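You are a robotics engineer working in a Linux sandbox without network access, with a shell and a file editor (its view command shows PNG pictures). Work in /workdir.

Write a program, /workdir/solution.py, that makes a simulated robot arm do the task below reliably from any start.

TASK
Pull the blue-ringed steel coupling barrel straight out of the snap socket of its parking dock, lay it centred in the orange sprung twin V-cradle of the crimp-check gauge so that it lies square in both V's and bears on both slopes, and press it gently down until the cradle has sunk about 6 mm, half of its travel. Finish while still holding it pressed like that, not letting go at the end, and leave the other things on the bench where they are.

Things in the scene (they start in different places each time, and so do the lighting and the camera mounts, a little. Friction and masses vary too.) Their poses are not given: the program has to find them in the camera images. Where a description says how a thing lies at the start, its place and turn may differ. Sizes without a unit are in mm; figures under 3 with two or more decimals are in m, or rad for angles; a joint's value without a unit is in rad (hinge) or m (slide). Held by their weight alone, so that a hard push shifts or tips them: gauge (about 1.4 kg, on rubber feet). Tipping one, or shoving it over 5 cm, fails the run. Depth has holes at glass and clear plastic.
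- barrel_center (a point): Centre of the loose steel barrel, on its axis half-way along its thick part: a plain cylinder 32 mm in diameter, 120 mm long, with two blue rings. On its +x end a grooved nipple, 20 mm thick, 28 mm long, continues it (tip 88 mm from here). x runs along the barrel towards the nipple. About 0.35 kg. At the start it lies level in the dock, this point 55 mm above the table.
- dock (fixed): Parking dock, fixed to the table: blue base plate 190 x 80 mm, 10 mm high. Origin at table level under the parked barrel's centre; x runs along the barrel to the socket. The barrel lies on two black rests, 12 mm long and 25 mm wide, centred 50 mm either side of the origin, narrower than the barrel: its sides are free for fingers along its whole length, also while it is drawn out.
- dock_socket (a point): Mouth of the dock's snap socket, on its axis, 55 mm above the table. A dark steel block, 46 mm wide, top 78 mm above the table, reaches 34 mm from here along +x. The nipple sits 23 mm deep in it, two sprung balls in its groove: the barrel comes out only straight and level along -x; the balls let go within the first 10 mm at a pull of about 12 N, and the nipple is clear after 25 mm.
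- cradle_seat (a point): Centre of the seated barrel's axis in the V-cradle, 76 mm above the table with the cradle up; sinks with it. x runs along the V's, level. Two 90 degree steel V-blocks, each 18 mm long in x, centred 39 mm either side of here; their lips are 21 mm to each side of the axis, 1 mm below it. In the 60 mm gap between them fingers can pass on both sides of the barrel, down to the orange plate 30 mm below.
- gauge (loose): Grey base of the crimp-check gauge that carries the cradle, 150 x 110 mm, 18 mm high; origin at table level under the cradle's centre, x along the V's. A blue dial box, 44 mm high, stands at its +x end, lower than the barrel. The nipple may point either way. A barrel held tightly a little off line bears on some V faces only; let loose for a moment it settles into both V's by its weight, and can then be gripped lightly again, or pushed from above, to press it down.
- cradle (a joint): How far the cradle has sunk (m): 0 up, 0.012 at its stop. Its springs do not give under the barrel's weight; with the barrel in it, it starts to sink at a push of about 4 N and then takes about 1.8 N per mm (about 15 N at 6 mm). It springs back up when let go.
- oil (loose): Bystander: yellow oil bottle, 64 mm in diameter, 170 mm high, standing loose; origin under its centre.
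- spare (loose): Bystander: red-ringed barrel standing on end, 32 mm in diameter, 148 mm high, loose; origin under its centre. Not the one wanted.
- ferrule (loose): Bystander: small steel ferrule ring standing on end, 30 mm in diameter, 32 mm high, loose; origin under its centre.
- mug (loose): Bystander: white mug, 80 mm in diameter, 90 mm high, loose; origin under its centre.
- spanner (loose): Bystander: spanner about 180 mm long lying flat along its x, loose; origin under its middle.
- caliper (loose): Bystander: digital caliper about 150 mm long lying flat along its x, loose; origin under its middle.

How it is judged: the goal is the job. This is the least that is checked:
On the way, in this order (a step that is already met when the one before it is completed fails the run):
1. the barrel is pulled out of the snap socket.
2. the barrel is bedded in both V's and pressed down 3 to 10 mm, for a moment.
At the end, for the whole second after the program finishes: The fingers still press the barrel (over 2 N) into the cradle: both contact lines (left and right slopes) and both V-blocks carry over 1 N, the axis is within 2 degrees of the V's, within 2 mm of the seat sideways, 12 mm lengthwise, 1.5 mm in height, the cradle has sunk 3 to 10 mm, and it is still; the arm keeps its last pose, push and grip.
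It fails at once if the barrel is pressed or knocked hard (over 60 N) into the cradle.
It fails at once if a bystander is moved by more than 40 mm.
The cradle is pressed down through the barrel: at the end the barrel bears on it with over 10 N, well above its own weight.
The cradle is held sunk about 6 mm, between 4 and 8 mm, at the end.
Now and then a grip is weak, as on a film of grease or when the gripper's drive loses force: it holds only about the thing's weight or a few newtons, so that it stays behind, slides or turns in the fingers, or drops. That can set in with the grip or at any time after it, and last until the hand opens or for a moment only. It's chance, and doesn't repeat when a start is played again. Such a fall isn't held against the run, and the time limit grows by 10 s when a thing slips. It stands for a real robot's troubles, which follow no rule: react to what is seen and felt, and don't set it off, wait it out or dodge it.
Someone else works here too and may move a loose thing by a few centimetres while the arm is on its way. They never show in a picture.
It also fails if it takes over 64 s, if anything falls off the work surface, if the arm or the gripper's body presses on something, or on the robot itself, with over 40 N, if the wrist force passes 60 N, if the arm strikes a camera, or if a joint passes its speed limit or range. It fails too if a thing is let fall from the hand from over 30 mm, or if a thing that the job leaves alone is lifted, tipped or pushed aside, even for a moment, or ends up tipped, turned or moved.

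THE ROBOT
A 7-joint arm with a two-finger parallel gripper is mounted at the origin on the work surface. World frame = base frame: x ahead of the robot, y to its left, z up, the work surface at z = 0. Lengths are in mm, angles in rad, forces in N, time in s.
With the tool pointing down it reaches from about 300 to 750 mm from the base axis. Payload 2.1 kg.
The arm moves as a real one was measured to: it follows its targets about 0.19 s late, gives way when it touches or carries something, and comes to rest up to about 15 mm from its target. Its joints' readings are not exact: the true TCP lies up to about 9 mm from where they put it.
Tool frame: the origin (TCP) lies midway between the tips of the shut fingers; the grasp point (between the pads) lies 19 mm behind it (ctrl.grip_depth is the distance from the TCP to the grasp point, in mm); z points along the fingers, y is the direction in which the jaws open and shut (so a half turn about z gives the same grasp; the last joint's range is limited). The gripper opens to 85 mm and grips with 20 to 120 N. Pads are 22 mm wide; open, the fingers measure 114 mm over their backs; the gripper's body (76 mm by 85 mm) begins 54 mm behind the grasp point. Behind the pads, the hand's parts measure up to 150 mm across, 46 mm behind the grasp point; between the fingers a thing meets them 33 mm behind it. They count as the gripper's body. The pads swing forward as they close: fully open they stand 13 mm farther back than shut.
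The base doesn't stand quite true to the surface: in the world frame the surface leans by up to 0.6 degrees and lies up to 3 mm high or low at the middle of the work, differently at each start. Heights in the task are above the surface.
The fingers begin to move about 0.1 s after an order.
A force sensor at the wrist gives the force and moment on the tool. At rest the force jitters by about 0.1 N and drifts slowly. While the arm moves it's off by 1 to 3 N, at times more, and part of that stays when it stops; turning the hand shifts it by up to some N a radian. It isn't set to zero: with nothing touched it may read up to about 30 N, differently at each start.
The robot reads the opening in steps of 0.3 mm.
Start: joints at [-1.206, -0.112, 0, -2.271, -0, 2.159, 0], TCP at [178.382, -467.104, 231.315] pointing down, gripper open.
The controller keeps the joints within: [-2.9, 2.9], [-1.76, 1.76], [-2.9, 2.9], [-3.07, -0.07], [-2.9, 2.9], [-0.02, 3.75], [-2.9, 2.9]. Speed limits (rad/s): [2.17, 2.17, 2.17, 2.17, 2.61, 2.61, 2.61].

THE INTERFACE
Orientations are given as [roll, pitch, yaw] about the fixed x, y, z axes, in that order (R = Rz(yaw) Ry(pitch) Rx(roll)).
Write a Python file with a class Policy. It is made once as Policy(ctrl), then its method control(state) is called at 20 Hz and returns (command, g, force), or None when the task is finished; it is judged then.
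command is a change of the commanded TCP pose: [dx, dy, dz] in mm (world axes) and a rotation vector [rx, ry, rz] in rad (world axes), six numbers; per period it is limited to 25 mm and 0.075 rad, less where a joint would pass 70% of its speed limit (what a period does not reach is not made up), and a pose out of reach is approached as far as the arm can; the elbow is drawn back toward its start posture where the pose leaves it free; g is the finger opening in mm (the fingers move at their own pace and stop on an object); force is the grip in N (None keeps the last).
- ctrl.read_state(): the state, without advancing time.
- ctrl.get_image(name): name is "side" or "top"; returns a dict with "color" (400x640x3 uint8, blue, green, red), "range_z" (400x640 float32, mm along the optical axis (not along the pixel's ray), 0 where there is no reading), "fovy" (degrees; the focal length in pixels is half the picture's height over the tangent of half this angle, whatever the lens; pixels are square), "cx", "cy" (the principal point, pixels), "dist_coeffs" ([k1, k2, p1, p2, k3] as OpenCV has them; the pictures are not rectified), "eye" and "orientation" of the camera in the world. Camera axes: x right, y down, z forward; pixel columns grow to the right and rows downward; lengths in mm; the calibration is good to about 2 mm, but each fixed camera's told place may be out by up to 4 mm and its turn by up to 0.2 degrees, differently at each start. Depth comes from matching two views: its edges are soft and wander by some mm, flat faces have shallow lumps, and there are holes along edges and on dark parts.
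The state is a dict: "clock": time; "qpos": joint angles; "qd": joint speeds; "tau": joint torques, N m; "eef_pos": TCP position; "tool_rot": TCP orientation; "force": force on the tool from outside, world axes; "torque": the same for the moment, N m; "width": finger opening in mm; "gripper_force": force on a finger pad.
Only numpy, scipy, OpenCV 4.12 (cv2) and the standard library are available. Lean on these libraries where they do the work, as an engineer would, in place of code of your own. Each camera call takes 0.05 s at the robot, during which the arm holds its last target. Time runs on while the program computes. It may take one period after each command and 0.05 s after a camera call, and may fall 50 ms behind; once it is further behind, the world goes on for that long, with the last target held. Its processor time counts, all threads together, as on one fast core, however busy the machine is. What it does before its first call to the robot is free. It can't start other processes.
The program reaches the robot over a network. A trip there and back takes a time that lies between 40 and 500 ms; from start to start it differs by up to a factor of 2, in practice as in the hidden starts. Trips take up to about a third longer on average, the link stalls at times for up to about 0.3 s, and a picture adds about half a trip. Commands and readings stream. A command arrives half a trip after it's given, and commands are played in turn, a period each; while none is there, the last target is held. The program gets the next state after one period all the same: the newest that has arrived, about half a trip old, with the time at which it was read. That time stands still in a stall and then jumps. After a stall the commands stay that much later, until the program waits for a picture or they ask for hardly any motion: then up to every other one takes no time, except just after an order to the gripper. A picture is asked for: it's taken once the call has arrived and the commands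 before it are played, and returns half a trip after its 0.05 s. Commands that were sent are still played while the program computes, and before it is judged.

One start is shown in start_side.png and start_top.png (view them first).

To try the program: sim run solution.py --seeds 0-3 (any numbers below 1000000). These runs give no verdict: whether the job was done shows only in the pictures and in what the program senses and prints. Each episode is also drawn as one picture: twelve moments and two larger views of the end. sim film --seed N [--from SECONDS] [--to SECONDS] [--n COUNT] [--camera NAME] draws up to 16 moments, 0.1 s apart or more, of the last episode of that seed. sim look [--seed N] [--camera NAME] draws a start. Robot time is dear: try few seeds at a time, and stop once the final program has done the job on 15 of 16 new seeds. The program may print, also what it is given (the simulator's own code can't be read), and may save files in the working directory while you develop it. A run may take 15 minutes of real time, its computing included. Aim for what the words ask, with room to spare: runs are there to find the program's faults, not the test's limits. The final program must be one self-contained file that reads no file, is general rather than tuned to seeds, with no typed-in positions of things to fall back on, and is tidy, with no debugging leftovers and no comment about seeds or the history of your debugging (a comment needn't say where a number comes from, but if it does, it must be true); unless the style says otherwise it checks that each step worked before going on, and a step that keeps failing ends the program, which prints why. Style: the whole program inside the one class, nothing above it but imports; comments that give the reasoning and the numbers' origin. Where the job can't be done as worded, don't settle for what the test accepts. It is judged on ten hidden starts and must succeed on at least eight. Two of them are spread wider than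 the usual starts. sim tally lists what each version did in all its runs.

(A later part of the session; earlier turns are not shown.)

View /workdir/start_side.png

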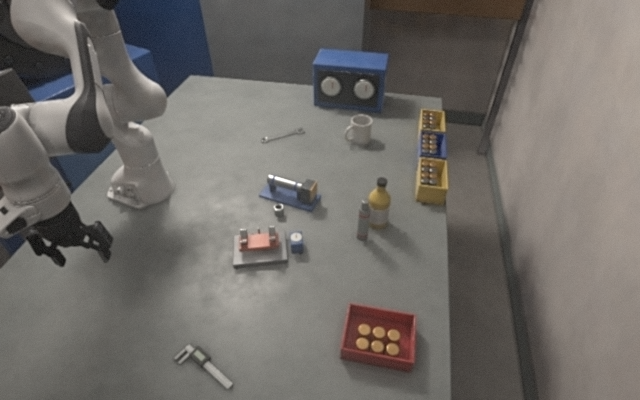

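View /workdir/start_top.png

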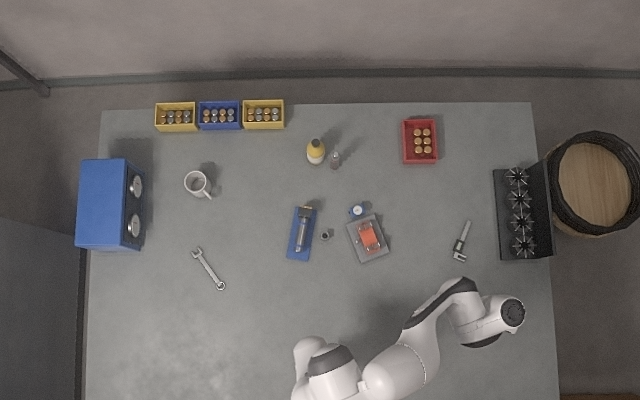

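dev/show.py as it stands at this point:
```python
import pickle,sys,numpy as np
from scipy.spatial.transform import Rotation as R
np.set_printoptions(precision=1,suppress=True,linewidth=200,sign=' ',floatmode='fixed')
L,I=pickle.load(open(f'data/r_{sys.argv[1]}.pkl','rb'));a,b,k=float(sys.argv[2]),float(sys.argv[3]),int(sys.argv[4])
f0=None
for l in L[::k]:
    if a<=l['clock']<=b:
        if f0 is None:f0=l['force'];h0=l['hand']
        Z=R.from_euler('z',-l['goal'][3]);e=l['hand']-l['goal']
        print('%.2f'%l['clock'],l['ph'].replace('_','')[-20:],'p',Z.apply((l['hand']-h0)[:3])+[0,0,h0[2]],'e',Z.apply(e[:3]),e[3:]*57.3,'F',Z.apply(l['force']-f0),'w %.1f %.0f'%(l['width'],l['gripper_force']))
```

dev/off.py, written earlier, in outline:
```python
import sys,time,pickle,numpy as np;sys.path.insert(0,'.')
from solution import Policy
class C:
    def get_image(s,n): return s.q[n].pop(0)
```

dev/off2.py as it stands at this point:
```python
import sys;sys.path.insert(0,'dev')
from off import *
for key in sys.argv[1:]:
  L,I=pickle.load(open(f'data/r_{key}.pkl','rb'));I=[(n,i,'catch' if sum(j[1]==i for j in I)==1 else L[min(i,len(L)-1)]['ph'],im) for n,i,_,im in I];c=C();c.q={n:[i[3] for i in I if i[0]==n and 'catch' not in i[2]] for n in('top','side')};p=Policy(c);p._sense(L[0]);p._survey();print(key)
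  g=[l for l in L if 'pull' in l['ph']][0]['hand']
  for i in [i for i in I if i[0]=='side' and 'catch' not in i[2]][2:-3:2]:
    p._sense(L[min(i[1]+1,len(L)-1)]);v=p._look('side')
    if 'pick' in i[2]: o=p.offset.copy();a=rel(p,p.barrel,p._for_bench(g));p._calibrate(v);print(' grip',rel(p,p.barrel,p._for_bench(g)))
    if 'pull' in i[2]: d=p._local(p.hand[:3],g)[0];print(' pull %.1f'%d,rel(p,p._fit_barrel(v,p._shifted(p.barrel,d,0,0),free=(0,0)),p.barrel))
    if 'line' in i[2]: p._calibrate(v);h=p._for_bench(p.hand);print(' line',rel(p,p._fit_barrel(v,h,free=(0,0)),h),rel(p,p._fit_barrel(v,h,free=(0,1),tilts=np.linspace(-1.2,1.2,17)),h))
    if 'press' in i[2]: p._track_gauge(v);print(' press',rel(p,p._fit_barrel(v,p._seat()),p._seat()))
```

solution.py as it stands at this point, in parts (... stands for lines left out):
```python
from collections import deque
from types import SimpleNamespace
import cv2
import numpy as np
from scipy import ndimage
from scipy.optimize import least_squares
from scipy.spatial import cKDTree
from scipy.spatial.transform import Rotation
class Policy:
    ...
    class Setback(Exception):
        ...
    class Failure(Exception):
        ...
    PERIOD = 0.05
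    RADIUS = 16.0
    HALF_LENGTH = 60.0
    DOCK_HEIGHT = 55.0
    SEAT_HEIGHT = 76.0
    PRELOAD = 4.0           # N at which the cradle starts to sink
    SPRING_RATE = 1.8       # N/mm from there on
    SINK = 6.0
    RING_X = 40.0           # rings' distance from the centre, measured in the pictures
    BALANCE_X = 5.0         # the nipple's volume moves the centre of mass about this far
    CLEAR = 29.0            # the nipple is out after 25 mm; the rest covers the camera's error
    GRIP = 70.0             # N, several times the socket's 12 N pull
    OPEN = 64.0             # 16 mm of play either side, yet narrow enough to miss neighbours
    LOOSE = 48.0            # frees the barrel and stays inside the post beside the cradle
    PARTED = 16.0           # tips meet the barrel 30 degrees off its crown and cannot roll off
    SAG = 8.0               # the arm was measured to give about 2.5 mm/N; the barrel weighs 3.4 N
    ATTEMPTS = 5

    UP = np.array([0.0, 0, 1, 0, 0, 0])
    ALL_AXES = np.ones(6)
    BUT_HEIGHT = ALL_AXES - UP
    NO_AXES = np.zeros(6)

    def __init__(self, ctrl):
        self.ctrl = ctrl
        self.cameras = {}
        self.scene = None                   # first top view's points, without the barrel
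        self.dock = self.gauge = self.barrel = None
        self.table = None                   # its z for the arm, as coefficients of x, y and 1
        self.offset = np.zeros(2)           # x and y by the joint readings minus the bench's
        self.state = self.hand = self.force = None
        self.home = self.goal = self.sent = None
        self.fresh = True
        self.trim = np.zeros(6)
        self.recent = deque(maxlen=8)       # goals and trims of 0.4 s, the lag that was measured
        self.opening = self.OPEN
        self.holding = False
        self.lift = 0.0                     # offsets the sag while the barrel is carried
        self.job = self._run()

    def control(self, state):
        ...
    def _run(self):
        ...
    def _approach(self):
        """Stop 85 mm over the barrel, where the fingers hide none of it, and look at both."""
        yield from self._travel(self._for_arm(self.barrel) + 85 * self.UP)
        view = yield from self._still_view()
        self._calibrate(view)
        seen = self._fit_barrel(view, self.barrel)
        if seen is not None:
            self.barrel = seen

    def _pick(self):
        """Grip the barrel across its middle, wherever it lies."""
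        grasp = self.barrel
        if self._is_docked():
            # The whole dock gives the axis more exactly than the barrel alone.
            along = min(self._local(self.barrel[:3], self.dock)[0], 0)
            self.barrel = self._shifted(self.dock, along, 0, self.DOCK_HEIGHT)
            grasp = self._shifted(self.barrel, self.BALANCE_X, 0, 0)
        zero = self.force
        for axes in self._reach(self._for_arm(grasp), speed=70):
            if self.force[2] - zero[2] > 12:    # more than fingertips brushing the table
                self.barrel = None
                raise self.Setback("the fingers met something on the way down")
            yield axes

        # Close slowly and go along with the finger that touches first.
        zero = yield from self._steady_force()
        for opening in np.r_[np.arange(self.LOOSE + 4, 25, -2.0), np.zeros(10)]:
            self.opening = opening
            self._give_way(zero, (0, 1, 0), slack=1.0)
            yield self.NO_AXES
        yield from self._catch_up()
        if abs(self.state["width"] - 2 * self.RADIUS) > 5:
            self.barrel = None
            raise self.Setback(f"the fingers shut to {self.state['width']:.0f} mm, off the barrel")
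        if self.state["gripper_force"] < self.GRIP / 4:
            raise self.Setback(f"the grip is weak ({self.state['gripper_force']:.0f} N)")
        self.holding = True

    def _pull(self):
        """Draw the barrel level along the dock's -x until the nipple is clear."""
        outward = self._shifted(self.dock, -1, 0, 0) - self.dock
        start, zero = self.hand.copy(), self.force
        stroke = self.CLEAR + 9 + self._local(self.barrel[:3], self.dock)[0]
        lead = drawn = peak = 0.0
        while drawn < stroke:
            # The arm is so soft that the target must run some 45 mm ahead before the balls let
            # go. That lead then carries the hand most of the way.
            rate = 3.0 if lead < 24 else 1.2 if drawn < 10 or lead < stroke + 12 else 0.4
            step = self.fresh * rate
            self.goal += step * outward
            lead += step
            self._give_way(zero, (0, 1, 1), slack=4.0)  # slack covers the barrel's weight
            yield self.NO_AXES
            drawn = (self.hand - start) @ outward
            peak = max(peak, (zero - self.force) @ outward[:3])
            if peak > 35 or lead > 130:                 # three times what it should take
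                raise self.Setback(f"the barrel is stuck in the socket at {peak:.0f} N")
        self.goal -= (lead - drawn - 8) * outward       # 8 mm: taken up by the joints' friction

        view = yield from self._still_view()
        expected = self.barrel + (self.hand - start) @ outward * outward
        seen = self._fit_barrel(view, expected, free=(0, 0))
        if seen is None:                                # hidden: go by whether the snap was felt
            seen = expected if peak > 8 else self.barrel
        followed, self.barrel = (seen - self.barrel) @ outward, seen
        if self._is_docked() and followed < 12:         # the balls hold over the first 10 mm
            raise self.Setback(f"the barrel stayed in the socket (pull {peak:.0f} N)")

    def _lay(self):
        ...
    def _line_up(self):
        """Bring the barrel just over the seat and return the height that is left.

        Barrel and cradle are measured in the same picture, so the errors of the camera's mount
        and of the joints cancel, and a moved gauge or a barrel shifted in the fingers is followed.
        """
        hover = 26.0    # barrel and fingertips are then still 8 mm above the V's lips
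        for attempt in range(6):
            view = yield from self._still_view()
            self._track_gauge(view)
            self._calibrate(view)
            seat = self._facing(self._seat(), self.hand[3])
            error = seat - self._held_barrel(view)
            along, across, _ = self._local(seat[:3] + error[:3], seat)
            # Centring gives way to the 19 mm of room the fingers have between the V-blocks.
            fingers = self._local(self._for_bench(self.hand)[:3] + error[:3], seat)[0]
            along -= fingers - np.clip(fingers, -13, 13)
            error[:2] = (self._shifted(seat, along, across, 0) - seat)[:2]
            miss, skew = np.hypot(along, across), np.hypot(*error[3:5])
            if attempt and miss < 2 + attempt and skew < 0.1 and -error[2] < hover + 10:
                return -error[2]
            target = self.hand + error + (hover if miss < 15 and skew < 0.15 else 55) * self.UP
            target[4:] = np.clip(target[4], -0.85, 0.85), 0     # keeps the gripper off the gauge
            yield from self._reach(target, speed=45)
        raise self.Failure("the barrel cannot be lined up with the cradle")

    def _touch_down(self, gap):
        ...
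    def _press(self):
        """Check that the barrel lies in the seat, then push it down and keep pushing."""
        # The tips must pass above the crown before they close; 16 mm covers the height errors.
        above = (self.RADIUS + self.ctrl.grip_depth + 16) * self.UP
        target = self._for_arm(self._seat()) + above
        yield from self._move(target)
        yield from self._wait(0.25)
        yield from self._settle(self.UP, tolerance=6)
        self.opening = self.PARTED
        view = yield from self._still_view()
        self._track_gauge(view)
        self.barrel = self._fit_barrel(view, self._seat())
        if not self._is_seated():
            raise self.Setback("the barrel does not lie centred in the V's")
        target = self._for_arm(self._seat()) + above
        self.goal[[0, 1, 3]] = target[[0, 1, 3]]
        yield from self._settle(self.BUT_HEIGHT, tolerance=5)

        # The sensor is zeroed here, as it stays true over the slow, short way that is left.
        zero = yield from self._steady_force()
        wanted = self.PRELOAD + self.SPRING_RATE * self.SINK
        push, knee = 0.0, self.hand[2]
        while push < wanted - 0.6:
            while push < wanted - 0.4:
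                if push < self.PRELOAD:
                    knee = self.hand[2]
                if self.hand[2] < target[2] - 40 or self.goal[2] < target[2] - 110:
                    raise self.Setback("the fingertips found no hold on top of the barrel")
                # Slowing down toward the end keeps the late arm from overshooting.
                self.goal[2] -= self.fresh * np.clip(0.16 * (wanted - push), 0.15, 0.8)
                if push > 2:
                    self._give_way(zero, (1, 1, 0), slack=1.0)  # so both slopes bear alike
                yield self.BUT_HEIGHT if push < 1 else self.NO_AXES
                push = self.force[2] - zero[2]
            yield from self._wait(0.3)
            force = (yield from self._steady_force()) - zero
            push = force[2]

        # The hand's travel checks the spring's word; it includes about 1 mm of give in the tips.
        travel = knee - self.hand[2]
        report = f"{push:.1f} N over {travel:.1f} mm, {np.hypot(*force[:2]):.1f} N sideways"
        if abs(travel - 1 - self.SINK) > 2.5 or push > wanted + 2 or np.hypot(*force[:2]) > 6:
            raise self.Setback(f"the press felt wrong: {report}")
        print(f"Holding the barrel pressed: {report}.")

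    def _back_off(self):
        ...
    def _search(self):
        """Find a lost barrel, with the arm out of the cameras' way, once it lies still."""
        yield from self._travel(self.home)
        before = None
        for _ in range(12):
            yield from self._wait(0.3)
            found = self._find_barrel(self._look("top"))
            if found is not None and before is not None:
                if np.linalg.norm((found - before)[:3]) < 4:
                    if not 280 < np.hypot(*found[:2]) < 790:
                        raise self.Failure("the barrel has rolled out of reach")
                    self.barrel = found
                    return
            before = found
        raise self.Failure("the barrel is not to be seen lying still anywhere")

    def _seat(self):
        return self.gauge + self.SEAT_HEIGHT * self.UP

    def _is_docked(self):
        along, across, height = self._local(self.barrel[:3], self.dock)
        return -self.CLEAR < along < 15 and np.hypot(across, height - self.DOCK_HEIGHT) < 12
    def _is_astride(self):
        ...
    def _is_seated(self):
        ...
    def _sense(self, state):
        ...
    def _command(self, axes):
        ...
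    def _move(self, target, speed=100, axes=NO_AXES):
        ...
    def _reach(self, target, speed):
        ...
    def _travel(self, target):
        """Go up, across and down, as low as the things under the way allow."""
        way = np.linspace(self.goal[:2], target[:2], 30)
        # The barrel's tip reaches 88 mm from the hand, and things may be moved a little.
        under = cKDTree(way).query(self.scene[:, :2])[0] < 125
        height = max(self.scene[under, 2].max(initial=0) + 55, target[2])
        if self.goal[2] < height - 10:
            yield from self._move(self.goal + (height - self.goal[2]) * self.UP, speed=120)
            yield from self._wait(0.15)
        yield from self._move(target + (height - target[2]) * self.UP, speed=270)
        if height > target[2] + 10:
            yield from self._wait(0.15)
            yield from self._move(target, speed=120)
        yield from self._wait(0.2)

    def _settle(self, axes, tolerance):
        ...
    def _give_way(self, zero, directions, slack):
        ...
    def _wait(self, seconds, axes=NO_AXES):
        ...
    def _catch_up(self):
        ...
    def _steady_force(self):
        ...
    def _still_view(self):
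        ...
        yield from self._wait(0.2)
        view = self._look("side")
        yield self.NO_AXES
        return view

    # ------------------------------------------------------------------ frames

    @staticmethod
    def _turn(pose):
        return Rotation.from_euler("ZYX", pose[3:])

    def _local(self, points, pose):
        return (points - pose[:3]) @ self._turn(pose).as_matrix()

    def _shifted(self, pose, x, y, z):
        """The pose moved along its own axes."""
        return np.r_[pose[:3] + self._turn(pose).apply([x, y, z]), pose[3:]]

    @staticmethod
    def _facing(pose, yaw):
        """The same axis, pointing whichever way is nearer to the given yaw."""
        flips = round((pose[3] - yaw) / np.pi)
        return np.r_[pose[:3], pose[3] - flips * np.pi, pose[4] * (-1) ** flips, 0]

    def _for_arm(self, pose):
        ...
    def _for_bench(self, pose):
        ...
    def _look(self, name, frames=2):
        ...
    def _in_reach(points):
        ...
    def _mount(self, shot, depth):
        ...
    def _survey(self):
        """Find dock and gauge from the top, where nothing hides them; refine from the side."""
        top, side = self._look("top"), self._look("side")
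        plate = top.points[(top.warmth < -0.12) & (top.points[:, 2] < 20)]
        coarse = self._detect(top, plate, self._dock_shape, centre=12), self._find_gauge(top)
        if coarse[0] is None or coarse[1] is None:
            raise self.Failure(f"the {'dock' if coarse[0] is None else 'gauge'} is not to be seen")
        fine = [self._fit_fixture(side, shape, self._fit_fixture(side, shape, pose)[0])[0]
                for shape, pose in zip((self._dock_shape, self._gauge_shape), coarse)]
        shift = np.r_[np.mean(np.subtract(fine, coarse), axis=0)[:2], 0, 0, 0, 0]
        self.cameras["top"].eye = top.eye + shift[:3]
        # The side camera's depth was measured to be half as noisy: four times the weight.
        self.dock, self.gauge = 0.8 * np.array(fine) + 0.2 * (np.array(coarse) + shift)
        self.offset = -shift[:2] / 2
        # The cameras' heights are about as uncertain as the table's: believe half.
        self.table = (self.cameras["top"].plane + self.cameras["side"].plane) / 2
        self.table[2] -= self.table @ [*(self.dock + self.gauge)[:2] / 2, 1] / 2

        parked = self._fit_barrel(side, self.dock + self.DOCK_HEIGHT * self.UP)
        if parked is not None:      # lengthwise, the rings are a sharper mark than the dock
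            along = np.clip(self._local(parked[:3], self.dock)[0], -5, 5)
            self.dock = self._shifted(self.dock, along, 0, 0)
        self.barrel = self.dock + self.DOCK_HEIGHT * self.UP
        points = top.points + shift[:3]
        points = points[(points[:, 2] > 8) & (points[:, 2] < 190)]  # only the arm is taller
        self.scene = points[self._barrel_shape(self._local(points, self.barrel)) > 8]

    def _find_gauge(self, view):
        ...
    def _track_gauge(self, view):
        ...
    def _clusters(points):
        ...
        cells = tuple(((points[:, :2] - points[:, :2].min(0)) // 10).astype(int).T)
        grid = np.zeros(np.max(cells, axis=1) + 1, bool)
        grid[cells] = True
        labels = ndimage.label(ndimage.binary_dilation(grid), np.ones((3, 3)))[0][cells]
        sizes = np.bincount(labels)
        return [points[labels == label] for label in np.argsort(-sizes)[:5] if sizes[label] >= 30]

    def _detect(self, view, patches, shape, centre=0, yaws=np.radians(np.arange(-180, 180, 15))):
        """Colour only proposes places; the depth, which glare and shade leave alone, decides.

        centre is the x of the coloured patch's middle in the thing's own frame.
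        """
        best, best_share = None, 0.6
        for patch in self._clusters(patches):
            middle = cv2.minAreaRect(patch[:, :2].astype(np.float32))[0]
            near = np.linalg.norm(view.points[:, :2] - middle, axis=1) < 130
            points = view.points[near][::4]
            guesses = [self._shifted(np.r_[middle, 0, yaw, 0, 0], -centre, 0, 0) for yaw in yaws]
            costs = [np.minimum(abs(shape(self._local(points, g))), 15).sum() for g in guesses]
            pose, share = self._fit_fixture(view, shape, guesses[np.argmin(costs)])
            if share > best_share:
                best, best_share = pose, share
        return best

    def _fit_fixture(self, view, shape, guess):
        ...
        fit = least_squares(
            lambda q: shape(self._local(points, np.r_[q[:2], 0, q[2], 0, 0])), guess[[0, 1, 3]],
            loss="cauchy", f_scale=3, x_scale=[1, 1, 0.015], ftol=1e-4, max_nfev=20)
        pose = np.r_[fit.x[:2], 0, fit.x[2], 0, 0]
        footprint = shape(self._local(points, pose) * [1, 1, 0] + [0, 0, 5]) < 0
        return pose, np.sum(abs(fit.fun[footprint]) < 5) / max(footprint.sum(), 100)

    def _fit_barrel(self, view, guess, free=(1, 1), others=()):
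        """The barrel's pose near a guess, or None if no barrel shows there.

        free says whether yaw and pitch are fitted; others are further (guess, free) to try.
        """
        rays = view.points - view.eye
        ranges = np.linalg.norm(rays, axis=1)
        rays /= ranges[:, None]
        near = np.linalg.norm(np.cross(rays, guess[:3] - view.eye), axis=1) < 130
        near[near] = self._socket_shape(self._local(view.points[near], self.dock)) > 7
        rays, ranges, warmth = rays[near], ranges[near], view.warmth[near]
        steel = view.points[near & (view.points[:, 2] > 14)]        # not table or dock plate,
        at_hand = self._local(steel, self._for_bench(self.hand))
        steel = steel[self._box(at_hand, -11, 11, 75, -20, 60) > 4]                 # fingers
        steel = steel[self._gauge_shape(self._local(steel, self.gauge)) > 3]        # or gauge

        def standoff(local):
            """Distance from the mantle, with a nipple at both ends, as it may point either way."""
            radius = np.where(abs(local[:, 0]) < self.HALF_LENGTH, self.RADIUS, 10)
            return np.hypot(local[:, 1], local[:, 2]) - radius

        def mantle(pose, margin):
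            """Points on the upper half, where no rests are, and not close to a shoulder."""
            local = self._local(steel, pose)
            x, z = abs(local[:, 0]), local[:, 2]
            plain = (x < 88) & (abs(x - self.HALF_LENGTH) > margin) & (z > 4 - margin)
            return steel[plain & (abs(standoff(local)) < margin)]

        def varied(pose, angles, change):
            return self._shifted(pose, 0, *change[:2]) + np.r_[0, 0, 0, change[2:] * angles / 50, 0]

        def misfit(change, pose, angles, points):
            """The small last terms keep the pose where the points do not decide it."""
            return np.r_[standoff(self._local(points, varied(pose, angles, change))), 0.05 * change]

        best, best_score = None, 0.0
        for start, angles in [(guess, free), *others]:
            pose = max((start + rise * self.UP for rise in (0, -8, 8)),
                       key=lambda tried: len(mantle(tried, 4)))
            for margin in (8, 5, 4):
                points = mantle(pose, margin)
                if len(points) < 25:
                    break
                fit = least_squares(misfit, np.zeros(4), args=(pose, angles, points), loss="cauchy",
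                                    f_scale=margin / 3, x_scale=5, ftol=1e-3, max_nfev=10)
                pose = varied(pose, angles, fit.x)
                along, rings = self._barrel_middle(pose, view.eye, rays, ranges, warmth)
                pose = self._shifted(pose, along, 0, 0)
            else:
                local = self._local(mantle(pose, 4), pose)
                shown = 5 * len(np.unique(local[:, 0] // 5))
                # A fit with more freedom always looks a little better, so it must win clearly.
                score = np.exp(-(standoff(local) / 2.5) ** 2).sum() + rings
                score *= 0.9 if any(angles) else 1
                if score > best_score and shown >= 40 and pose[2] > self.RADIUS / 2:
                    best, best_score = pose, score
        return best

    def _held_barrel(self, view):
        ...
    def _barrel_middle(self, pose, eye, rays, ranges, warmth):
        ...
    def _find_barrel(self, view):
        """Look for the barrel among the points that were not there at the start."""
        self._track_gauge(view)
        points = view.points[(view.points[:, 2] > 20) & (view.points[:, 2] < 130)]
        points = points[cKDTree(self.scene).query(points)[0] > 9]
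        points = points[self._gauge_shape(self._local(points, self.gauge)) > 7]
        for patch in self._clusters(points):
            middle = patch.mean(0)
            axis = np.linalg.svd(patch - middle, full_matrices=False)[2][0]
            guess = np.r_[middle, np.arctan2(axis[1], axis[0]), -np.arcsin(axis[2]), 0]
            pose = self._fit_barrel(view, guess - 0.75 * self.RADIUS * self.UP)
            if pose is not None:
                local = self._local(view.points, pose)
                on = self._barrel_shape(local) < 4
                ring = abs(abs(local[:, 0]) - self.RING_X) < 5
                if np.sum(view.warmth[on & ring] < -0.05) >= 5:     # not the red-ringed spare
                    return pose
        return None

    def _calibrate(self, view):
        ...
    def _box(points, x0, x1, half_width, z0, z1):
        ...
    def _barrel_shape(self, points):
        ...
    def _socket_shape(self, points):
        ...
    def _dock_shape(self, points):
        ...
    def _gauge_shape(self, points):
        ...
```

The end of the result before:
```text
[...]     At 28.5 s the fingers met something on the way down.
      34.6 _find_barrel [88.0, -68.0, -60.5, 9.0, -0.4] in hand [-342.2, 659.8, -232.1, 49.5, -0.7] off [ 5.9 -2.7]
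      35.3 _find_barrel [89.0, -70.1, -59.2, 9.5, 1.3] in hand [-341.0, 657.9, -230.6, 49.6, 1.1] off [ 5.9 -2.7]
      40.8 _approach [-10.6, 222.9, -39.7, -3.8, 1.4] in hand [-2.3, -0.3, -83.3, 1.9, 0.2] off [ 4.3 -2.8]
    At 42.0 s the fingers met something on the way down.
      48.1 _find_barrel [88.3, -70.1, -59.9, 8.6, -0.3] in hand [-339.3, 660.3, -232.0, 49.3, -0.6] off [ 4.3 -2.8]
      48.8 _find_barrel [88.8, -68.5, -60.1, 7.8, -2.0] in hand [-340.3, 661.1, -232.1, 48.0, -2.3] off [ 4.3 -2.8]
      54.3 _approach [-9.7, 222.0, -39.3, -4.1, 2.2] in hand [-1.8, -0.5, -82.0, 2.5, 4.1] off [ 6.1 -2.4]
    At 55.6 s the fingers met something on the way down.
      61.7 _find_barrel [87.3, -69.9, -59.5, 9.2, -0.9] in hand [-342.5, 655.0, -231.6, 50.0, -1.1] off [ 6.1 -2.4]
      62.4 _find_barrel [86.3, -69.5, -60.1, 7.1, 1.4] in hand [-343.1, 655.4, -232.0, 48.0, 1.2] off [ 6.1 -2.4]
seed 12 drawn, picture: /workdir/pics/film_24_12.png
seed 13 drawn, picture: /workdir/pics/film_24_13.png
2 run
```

```bash
cd /workdir; python3 dev/show.py 02266947 22.4 24.6 2;python3 dev/show.py 02266947 35.6 40.5 4; sim film --seed 13 --from 12.8 --to 29 --n 4 --camera top
```

View /workdir/pics/film_24_13.png

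```text
22.55 pick p [  0.0   0.0  97.5] e [ 4.5 -3.1 -1.4] [ 1.1  0.1 -0.6] F [ 0.0  0.0  0.0] w 63.9 0
22.65 pick p [ 0.1 -0.1 97.4] e [ 4.3 -3.3  2.4] [ 1.0  0.1 -0.6] F [ 0.0  0.1 -0.2] w 63.9 0
22.75 pick p [ 0.5 -0.1 97.5] e [ 4.3 -3.4  8.6] [ 0.9  0.0 -0.6] F [-0.1 -0.3 -0.0] w 63.9 0
22.85 pick p [  0.8   0.4  97.2] e [ 4.0 -3.0 16.5] [ 0.7 -0.1 -0.6] F [ 0.2  0.1  0.4] w 63.9 0
22.94 pick p [  0.5   0.9  95.7] e [ 2.9 -2.7 24.5] [ 0.5 -0.3 -0.6] F [ 0.2 -0.1  0.9] w 63.9 0
23.05 pick p [-0.5  1.2 91.0] e [ 1.1 -2.5 30.1] [ 0.4 -0.4 -0.6] F [-0.0 -0.2  0.9] w 63.9 0
23.14 pick p [-1.2  1.3 84.2] e [-0.3 -2.5 33.8] [ 0.3 -0.4 -0.5] F [-0.3  0.2  0.8] w 63.9 0
23.25 pick p [-1.6  1.4 73.8] e [-1.5 -2.6 33.4] [ 0.0 -0.3 -0.5] F [-0.2  0.7  0.7] w 63.9 0
23.34 pick p [-1.8  1.5 63.8] e [-2.3 -2.6 32.3] [-0.2 -0.2 -0.4] F [ 0.2 -0.3  0.9] w 63.9 0
23.45 pick p [-2.1  1.3 51.7] e [-3.2 -2.8 27.4] [-0.4 -0.1 -0.3] F [-0.4  0.5  0.3] w 63.9 0
23.55 pick p [-2.6  1.1 41.0] e [-4.1 -3.2 21.8] [-0.6 -0.0 -0.3] F [ 0.2  0.4 -0.6] w 63.9 0
23.65 pick p [-3.2  0.9 31.7] e [-4.8 -3.4 15.1] [-0.6  0.0 -0.2] F [ 0.2 -0.3 -1.1] w 63.9 0
23.75 pick p [-3.2  1.1 24.5] e [-4.9 -3.2  8.2] [-0.7  0.1 -0.2] F [ 0.3 -0.3 -0.3] w 63.9 0
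23.85 pick p [-2.5  1.7 19.6] e [-4.2 -2.5  3.3] [-0.7  0.1 -0.2] F [ 0.2  0.0 -0.6] w 63.9 0
23.95 backoff/move p [-1.4  2.6 18.9] e [-2.2 -1.2  2.1] [-0.5 -0.0 -0.1] F [ 0.1  0.1  0.2] w 63.9 0
24.05 backoff/move p [  0.0   3.5  19.1] e [ 1.1  0.8  1.2] [-0.2 -0.1  0.1] F [ 0.2  0.2 -0.1] w 63.9 0
24.14 backoff/move p [  0.7   4.0  18.6] e [ 2.7  1.8  0.3] [-0.1 -0.2  0.1] F [-0.1  0.1  0.6] w 63.9 0
24.25 backoff/wait p [  0.7   4.0  18.5] e [ 2.7  1.8  0.2] [-0.2 -0.2  0.1] F [-1.2 -1.0  3.5] w 63.9 2
24.35 backoff/wait p [  0.6   4.1  18.5] e [ 2.6  1.9  0.2] [-0.2 -0.2  0.1] F [-1.4 -1.1  4.2] w 63.9 2
24.45 backoff/wait p [  0.6   4.1  18.5] e [ 2.6  1.9  0.1] [-0.3 -0.2  0.1] F [-1.4 -1.4  4.2] w 63.9 2
24.55 backoff/wait p [  0.5   4.1  18.5] e [ 2.5  1.9  0.1] [-0.4 -0.2  0.0] F [-1.8 -1.5  4.6] w 63.9 2
35.69 pick p [  0.0   0.0  97.6] e [ 2.0  3.7 -2.3] [-0.0  0.5  0.5] F [ 0.0  0.0  0.0] w 63.9 0
35.90 pick p [ 0.2 -0.3 97.5] e [ 2.1  3.4  5.3] [-0.1  0.5  0.5] F [-0.1 -0.1 -0.1] w 63.9 0
36.10 pick p [ 0.9 -1.2 96.4] e [  2.4   2.4  20.3] [-0.3  0.2  0.3] F [-0.0 -0.6  0.1] w 63.9 0
36.30 pick p [-0.8 -2.3 87.4] e [  0.4   1.4  31.9] [-0.4 -0.0  0.3] F [ 0.3 -0.3  0.1] w 63.9 0
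36.49 pick p [-2.2 -3.0 69.3] e [-1.5  0.7 33.8] [-0.6  0.1  0.2] F [-0.3 -0.2 -0.1] w 63.9 0
36.70 pick p [-2.9 -3.8 46.2] e [-2.4 -0.1 25.0] [-0.8  0.2  0.2] F [ 0.9  0.4 -0.3] w 63.9 0
36.90 pick p [-4.0 -4.7 27.6] e [-3.7 -1.1 11.7] [-0.9  0.2  0.1] F [ 0.0 -0.3 -0.5] w 63.9 0
37.09 pick p [-4.3 -4.9 18.4] e [-3.9 -1.3  2.5] [-0.8  0.2  0.0] F [-6.5 -4.0  7.1] w 63.9 3
37.30 pick p [-2.0 -3.9 18.6] e [-1.6 -0.3  2.6] [-0.4 -0.1 -0.0] F [-2.3 -0.7  3.3] w 63.9 2
37.49 pick p [-1.9 -3.9 18.5] e [-1.6 -0.3  2.6] [-0.3 -0.1 -0.1] F [-1.8 -1.2  2.8] w 63.9 1
37.70 pick p [-1.7 -3.9 18.5] e [-1.3 -0.3  2.6] [ 0.0 -0.2 -0.2] F [-1.7 -0.9  2.5] w 63.9 1
37.90 pick p [-1.5 -4.0 18.6] e [-1.1 -0.4  2.6] [ 0.3 -0.3 -0.2] F [-2.1 -0.8  2.7] w 63.9 1
38.09 pick p [-1.4 -3.9 18.5] e [-1.1 -0.3  2.6] [ 0.4 -0.3 -0.3] F [-2.7 -0.9  3.3] w 63.9 2
38.29 pick p [-1.4 -3.9 18.5] e [-1.1 -0.3  2.6] [ 0.4 -0.3 -0.2] F [-3.1 -1.2  4.0] w 63.9 2
38.50 pick p [-1.3 -4.0 18.5] e [-0.9 -0.4  2.5] [ 0.3 -0.2 -0.1] F [-3.7 -1.4  4.6] w 63.9 2
38.69 pick p [-1.1 -3.9 18.5] e [-0.8 -0.3  2.5] [ 0.1 -0.2 -0.1] F [-3.8 -1.4  5.4] w 63.9 3
38.90 pick/steadyforce p [-1.0 -3.9 18.5] e [-0.6 -0.3  2.5] [-0.1 -0.2 -0.0] F [-4.2 -1.7  6.2] w 63.9 3
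39.10 pick p [-0.9 -3.9 18.5] e [-0.6 -0.3  2.5] [-0.2 -0.1 -0.0] F [-4.1 -1.5  6.6] w 63.9 3
39.30 pick p [ 2.7 -4.8 21.7] e [ 3.1 -0.6  5.8] [-0.3 -0.5  0.0] F [-5.4 -2.0 10.9] w 48.5 5
39.50 pick p [ 4.4 -5.9 23.0] e [ 4.8 -1.3  7.0] [-0.4 -0.6  0.0] F [-3.7 -2.7  7.6] w 40.3 3
39.70 pick p [ 5.8 -6.8 23.9] e [ 6.2 -2.1  7.9] [-0.4 -0.7  0.0] F [-2.7 -2.6  6.4] w 32.5 2
39.90 pick p [ 6.2 -6.8 24.1] e [ 6.5 -2.0  8.2] [-0.3 -0.7  0.0] F [-0.5 -0.9  5.5] w 30.1 73
40.10 pick p [ 7.4 -4.6 24.2] e [ 7.8  0.2  8.2] [-0.2 -0.8  0.1] F [-1.0 -0.9  7.6] w 30.1 73
40.44 lay/travel/move p [ 7.7 -4.1 24.1] e [ 8.1  0.7  7.5] [-0.2 -0.9  0.2] F [-1.0 -1.1  7.9] w 30.4 59
picture: /workdir/pics/part_0_13.png
```

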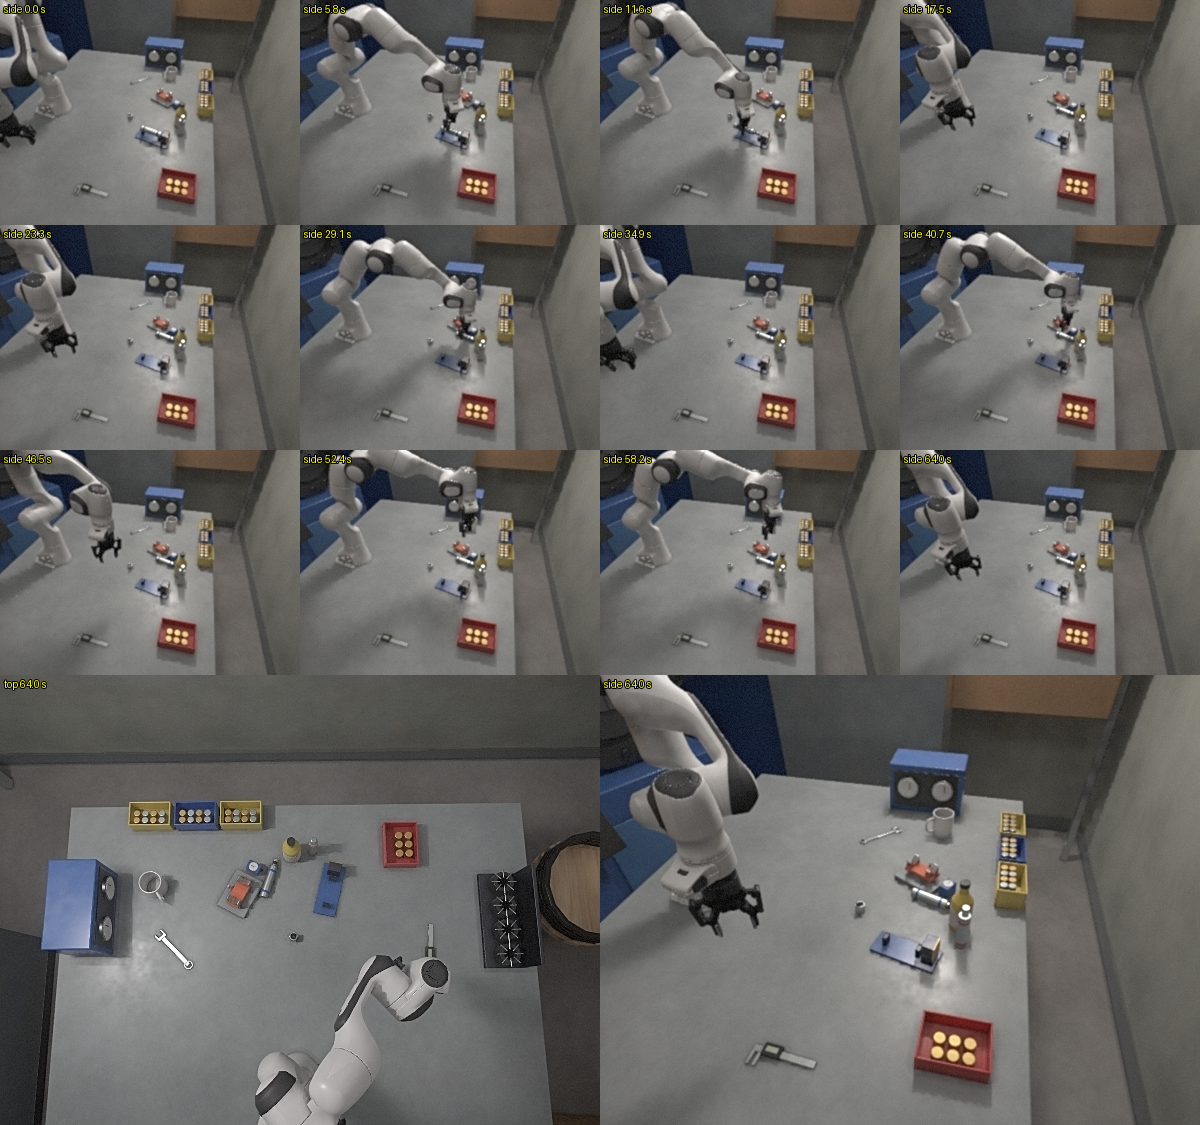

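```bash
cd /workdir; python3 - <<'E'
s=open('solution.py').read()
def r(a,b):
    global s
    assert s.count(a)==1,a
    s=s.replace(a,b)
def between(a,b,new):
    global s
    i=s.index(a);j=s.index(b,i);s=s[:i]+new+s[j:]
r("""        self.scene = None                   # first top view's points, without the barrel
""","""        self.backdrop = None                # all points seen at the start, but for the barrel's
        self.bystanders = None              # the top view's, but for the barrel's and the gauge's
        self.gauge_points = None            # the gauge's, in its own frame
""")
r("""        seen = self._fit_barrel(view, self.barrel)
        if seen is not None:
""","""        seen = self._fit_barrel(view, self.barrel)
        if not self._is_docked():
            self._track_gauge(view)
            if seen is None:                    # it has rolled on, or someone has moved it
                seen = self._find_barrel(view)
        if seen is not None:
""")
between("        grasp = self.barrel\n","        # Close slowly",'''        if self._is_docked():
            # The whole dock gives the axis more exactly than the barrel alone.
            along = min(self._local(self.barrel[:3], self.dock)[0], 0)
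            self.barrel = self._shifted(self.dock, along, 0, self.DOCK_HEIGHT)
            grasp = self._for_arm(self._shifted(self.barrel, self.BALANCE_X, 0, 0))
            yield from self._reach(grasp, speed=70)
        else:
            grasp, self.opening = self._free_grasp()
            yield from self._reach(grasp + 45 * self.UP, speed=70)
            yield from self._move(grasp, 35, self.BUT_HEIGHT)   # the tips may touch the table
            yield from self._wait(0.4)
        if self.hand[2] > grasp[2] + 14:        # the pads would not reach the barrel's middle
            raise self.Setback("the fingers met something on the way down")

''')
r("np.arange(self.LOOSE + 4, 25, -2.0)","np.arange(min(self.opening, 52), 25, -2.0)")
r('''    def _pull(self):''','''    def _free_grasp(self):
        """Hand pose and opening for a loose barrel that keep the hand clearest of other things."""
        x, y, z = self._local(self._obstacles(), self.barrel).T

        def crowding(choice):
            """Points in the way of the fingers or of the wider knuckles, with 5 mm to spare."""
            along, opening = choice
            fingers = (abs(x - along) < 16) & (abs(y) < opening / 2 + 20) & (z > -10)
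            knuckles = (abs(x - along) < 25) & (abs(y) < opening / 2 + 48) & (z > 35)
            return np.sum(z[fingers | knuckles] + 10) + 2 * abs(along) - opening

        along, opening = min(((along, opening) for along in range(-18, 19, 6)
                              for opening in (self.LOOSE - 4, self.LOOSE + 8)), key=crowding)
        grasp = self._shifted(self.barrel, along, 0, 0)
        grasp[2] = max(grasp[2], self.ctrl.grip_depth)
        grasp[4] *= abs(grasp[4]) > 0.07        # less is the fit's noise
        return self._for_arm(grasp), opening

    def _pull(self):''')
between('''        """Find a lost barrel''',"    def _seat(self)",'''        """Find a lost barrel once it lies still; if need be from the top, with the arm away."""
        camera, before, misses = "side", None, 0
        for _ in range(25):
            yield from self._wait(0.3)
            view = self._look(camera)
            self._track_gauge(view)
            found = self._find_barrel(view)
            if found is None:
                misses += 1
                if misses == 3:
                    yield from self._travel(self.home)
                    camera = "top"
            elif before is not None and np.linalg.norm((found - before)[:3]) < 4:
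                if not 280 < np.hypot(*found[:2]) < 790:
                    raise self.Failure("the barrel has rolled out of reach")
                self.barrel = found
                return
            before = found
        raise self.Failure("the barrel is not to be seen lying still anywhere")

    def _obstacles(self):
        gauge = self.gauge[:3] + self._turn(self.gauge).apply(self.gauge_points)
        return np.vstack([self.bystanders, gauge])

''')
r("""        under = cKDTree(way).query(self.scene[:, :2])[0] < 125
        height = max(self.scene[under, 2].max(initial=0) + 55, target[2])
""","""        points = self._obstacles()
        under = cKDTree(way).query(points[:, :2])[0] < 125
        height = max(points[under, 2].max(initial=0) + 55, target[2])
""")
between("        points = top.points + shift[:3]\n","    @staticmethod\n    def _clusters",'''
        def standing(points):
            """Points off the table and off the barrel; only the arm is taller than 190 mm."""
            points = points[(points[:, 2] > 10) & (points[:, 2] < 190)]
            return points[self._barrel_shape(self._local(points, self.barrel)) > 10]

        points = standing(top.points + shift[:3])
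        self.backdrop = cKDTree(np.vstack([points, standing(side.points)]))
        local = self._local(points, self.gauge)
        on_gauge = self._gauge_shape(local) < 9
        self.bystanders, self.gauge_points = points[~on_gauge], local[on_gauge]

    def _track_gauge(self, view):
        """Someone may have moved the gauge by a few cm. If it is hidden, its last place stands."""
        steps = range(-60, 61, 15)
        guesses = [self._shifted(self.gauge, x, y, 0) for x in steps for y in steps]
        pose, share = self._fit_fixture(view, self._gauge_shape, guesses)
        if share > self.GOOD_FIT:
            self.gauge = pose

''')
between("        plate = top.points[(top.warmth <","        shift = np.r_",'''        height = top.points[:, 2]
        blue = (top.warmth < -0.12) & (height < 20)
        orange = (top.warmth > 0.17) & (abs(top.yellow - 0.28) < 0.23) & (abs(height - 46) < 9)
        coarse = (self._detect("dock", top, blue, self._dock_shape, centre=13),
                  self._detect("gauge", top, orange, self._gauge_shape, centre=0))
        fine = []
        for shape, pose in zip((self._dock_shape, self._gauge_shape), coarse):
            refined, share = self._fit_fixture(side, shape, [pose])
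            fine.append(refined if share > self.GOOD_FIT else pose)
''')
between("    def _detect(","    def _fit_barrel(",'''    def _detect(self, name, view, coloured, shape, centre):
        """Colour only proposes places; the depth, which glare and shade leave alone, decides.

        centre is the x of the coloured plate's middle in the thing's own frame.
        """
        best, best_share = None, self.GOOD_FIT
        for patch in self._clusters(view.points[coloured]):
            middle = cv2.minAreaRect(patch[:, :2].astype(np.float32))[0]
            guesses = [self._shifted(np.r_[middle, 0, yaw, 0, 0], -centre, 0, 0)
                       for yaw in np.radians(np.arange(-180, 180, 15))]
            pose, share = self._fit_fixture(view, shape, guesses)
            if share > best_share:
                best, best_share = pose, share
        if best is None:
            raise self.Failure(f"the {name} is not to be seen")
        return best

    def _fit_fixture(self, view, shape, guesses):
        """Slide and turn a shape from the best guess; also tell what share of its points fit."""
        distance = np.linalg.norm(view.points[:, :2] - np.mean(guesses, axis=0)[:2], axis=1)
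        points = view.points[(distance < 190) & (view.points[:, 2] < 82)]
        sample = points[::len(points) // 1000 + 1]
        guess = min(guesses, key=lambda g: np.minimum(abs(shape(self._local(sample, g))), 20).sum())
        x, y, _ = self._local(points, guess).T
        points = points[(abs(x - 20) < 125) & (abs(y) < 75)]    # encloses dock or gauge
        if len(points) < 100:
            return guess, 0.0
        fit = least_squares(
            lambda q: shape(self._local(points, np.r_[q[:2], 0, q[2], 0, 0])), guess[[0, 1, 3]],
            loss="cauchy", f_scale=3, x_scale=[1, 1, 0.015], ftol=1e-4, max_nfev=30)
        pose = np.r_[fit.x[:2], 0, fit.x[2], 0, 0]
        footprint = shape(self._local(points, pose) * [1, 1, 0] + [0, 0, 5]) < 0
        return pose, np.sum(abs(fit.fun[footprint]) < 5) / max(footprint.sum(), 100)

''')
r("    ATTEMPTS = 5\n","    GOOD_FIT = 0.6          # share of a thing's depth points that must lie on its fitted shape\n    ATTEMPTS = 5\n")
between("        self._track_gauge(view)\n        points = view.points[(view.points[:, 2] > 20)","        points = points[self._gauge_shape",'''        points = view.points[(view.points[:, 2] > 18) & (view.points[:, 2] < 120)]
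        points = points[self.backdrop.query(points)[0] > 8]
''')
r("""            guess = np.r_[middle, np.arctan2(axis[1], axis[0]), -np.arcsin(axis[2]), 0]
            pose = self._fit_barrel(view, guess - 0.75 * self.RADIUS * self.UP)
""","""            sight = (middle - view.eye) / np.linalg.norm(middle - view.eye)
            centre = middle + 0.75 * self.RADIUS * sight    # the axis lies behind what is seen
            pose = self._fit_barrel(
                view, np.r_[centre, np.arctan2(axis[1], axis[0]), -np.arcsin(axis[2]), 0])
""")
open('solution.py','w').write(s)
E
cat > dev/off4.py <<'E'
import sys;sys.path.insert(0,'dev')
from off import *
class P(Policy):
    def _fit_fixture(s,*a):
        r=super()._fit_fixture(*a);s.sh.append(round(float(r[1]),2));return r
rng=np.random.default_rng(0)
for key in sys.argv[1:]:
  L,I=pickle.load(open(f'data/r_{key}.pkl','rb'));I=[(n,i,'catch' if sum(j[1]==i for j in I)==1 else L[min(i,len(L)-1)]['ph'],im) for n,i,_,im in I];c=C();c.q={n:[i[3] for i in I if i[0]==n and 'catch' not in i[2]] for n in('top','side')};p=P(c);p.sh=[];p._sense(L[0]);p._survey();print(key,(p.dock*U)[[0,1,3]],(p.gauge*U)[[0,1,3]],p.sh);p.sh=[];E=[];F=[]
  for i in [i for i in I if 'catch' not in i[2]][4:-3:2]:
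    p._sense(L[min(i[1]+1,len(L)-1)]);v=p._look(i[0]);p._track_gauge(v);g=p.gauge
    p.gauge=g+rng.uniform(-1,1,6)*[45,45,0,.2,0,0];p._track_gauge(v);E.append(abs(rel(p,p.gauge,g)).max());p.gauge=g
    if 'search' in i[2] or 'appr' in i[2] or 'press' in i[2]: f=p._find_barrel(v);F.append((i[2][1:3],i[0][0],None if f is None else rel(p,f,p._seat() if 'press' in i[2] else p.barrel).round().astype(int).tolist()))
  print('   track err',np.array(E),'min share',min(p.sh));print('  ',*F)
E
OPENBLAS_NUM_THREADS=1 python3 dev/off4.py $(ls data | grep ^r_ | cut -c3-10)
```

```text
02078037 [ 453.5 -221.   -16. ] [566.5 321.4  18.1] [0.83, 0.86, 0.95, 0.93]
   track err [0.  0.  0.  0.  0.1 0.1 0.1 0.1] min share 0.82
   ('pr', 's', None)
02188398 [412.2 124.4 -27.3] [516.5 -61.6 -21.3] [0.82, 0.88, 0.96, 0.96]
   track err [0.1 0.  0.  0.  0. ] min share 0.86
   ('ap', 's', [1, -1, 0, -2, 1]) ('pr', 's', [1, -1, 0, 0, 1])
02239418 [ 451.8 -125.1    4.6] [562.9 254.  -20.1] [0.82, 0.43, 0.87, 0.95, 0.93]
   track err [0.  0.2 0.2 0.  0.  0.1 0.  0.  0.  0.  0. ] min share 0.85
   ('pr', 's', [70, -355, -68, -46, -27])
02253425 [524.  277.  -23.3] [ 647.1 -173.8  -24.7] [0.82, 0.87, 0.94, 0.96]
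   track err [0.1 0.  0.2 0.  0.  0.  0.  0. ] min share 0.88
   ('pr', 's', [-3, -1, 1, -1, 2])
02266947 [ 562.1 -244.3  -18.2] [447.5 315.9 -21.2] [0.83, 0.9, 0.95, 0.93]
   track err [0.1 0.1 0.1 0.2 0.1 0.2 0.  0.2 0.1 0.  0.  0. ] min share 0.85
   ('ap', 's', [0, 0, 0, 0, 0]) ('se', 't', [-83, 336, -41, -6, 1]) ('ap', 't', [-84, 337, -40, -7, 2]) ('ap', 's', [-83, 336, -39, -6, 2]) ('se', 't', [-84, 337, -40, -7, 3]) ('ap', 't', [-84, 337, -40, -6, 2]) ('ap', 's', [-82, 337, -40, -6, 1]) ('pr', 's', [0, 1, 1, -2, 3])
02280735 [ 563.  -225.6  -12.2] [519.8 187.3 -26.1] [0.83, 0.84, 0.96, 0.93]
   track err [0.3 0.  0.  0.  0.  0.1] min share 0.84
   ('pr', 's', [-1, -1, 0, -3, 2])
02300542 [526.5 246.  -24.1] [ 488.3 -221.9  -18.7] [0.83, 0.41, 0.88, 0.48, 0.95, 0.95]
   track err [0. 0. 0. 0. 0. 0. 0.] min share 0.88
   ('pr', 's', [-6, 0, 0, -2, 1])
02337000 [ 624.6 -185.7   25.9] [639.1 248.4  -5.2] [0.82, 0.42, 0.88, 0.97, 0.93]
   track err [0.  0.1 0.1 0.  0. ] min share 0.83
   ('pr', 's', [74, -379, -52, 88, -1])
02341679 [535.2 195.1 -27.4] [ 604.5 -196.2   13.7] [0.8, 0.87, 0.96, 0.97]
   track err [0.  0.1 0.  0.  0.  0. ] min share 0.89
   ('pr', 's', None)
02389817 [ 542.8 -126.    15.9] [485.2 285.7  24.6] [0.81, 0.88, 0.96, 0.93]
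   track err [0.2 0.  0.  0.1 0. ] min share 0.85
   ('ap', 's', [1, -1, 0, 0, 0]) ('pr', 's', None)
02560114 [433.8 352.6  15.9] [ 587.9 -157.1   -7.7] [0.81, 0.87, 0.91, 0.96]
   track err [0.  0.  0.  0.1 0. ] min share 0.88
   ('ap', 's', [0, -2, -2, 2, 1]) ('pr', 's', None)
02667192 [513.2 162.6 -19.8] [ 573.3 -263.5   19.4] [0.81, 0.87, 0.95, 0.97]
   track err [0. 0. 0. 0. 0.] min share 0.89
   ('ap', 's', [1, -3, -2, -5, -2]) ('pr', 's', [-1, -1, 0, 1, 0])
02685388 [528.3 143.6  -7.2] [496.7 -95.6  -9.5] [0.82, 0.9, 0.96, 0.94]
   track err [0. 0. 0. 0. 0.] min share 0.87
   ('pr', 's', [0, 2, 3, -6, 8])
```

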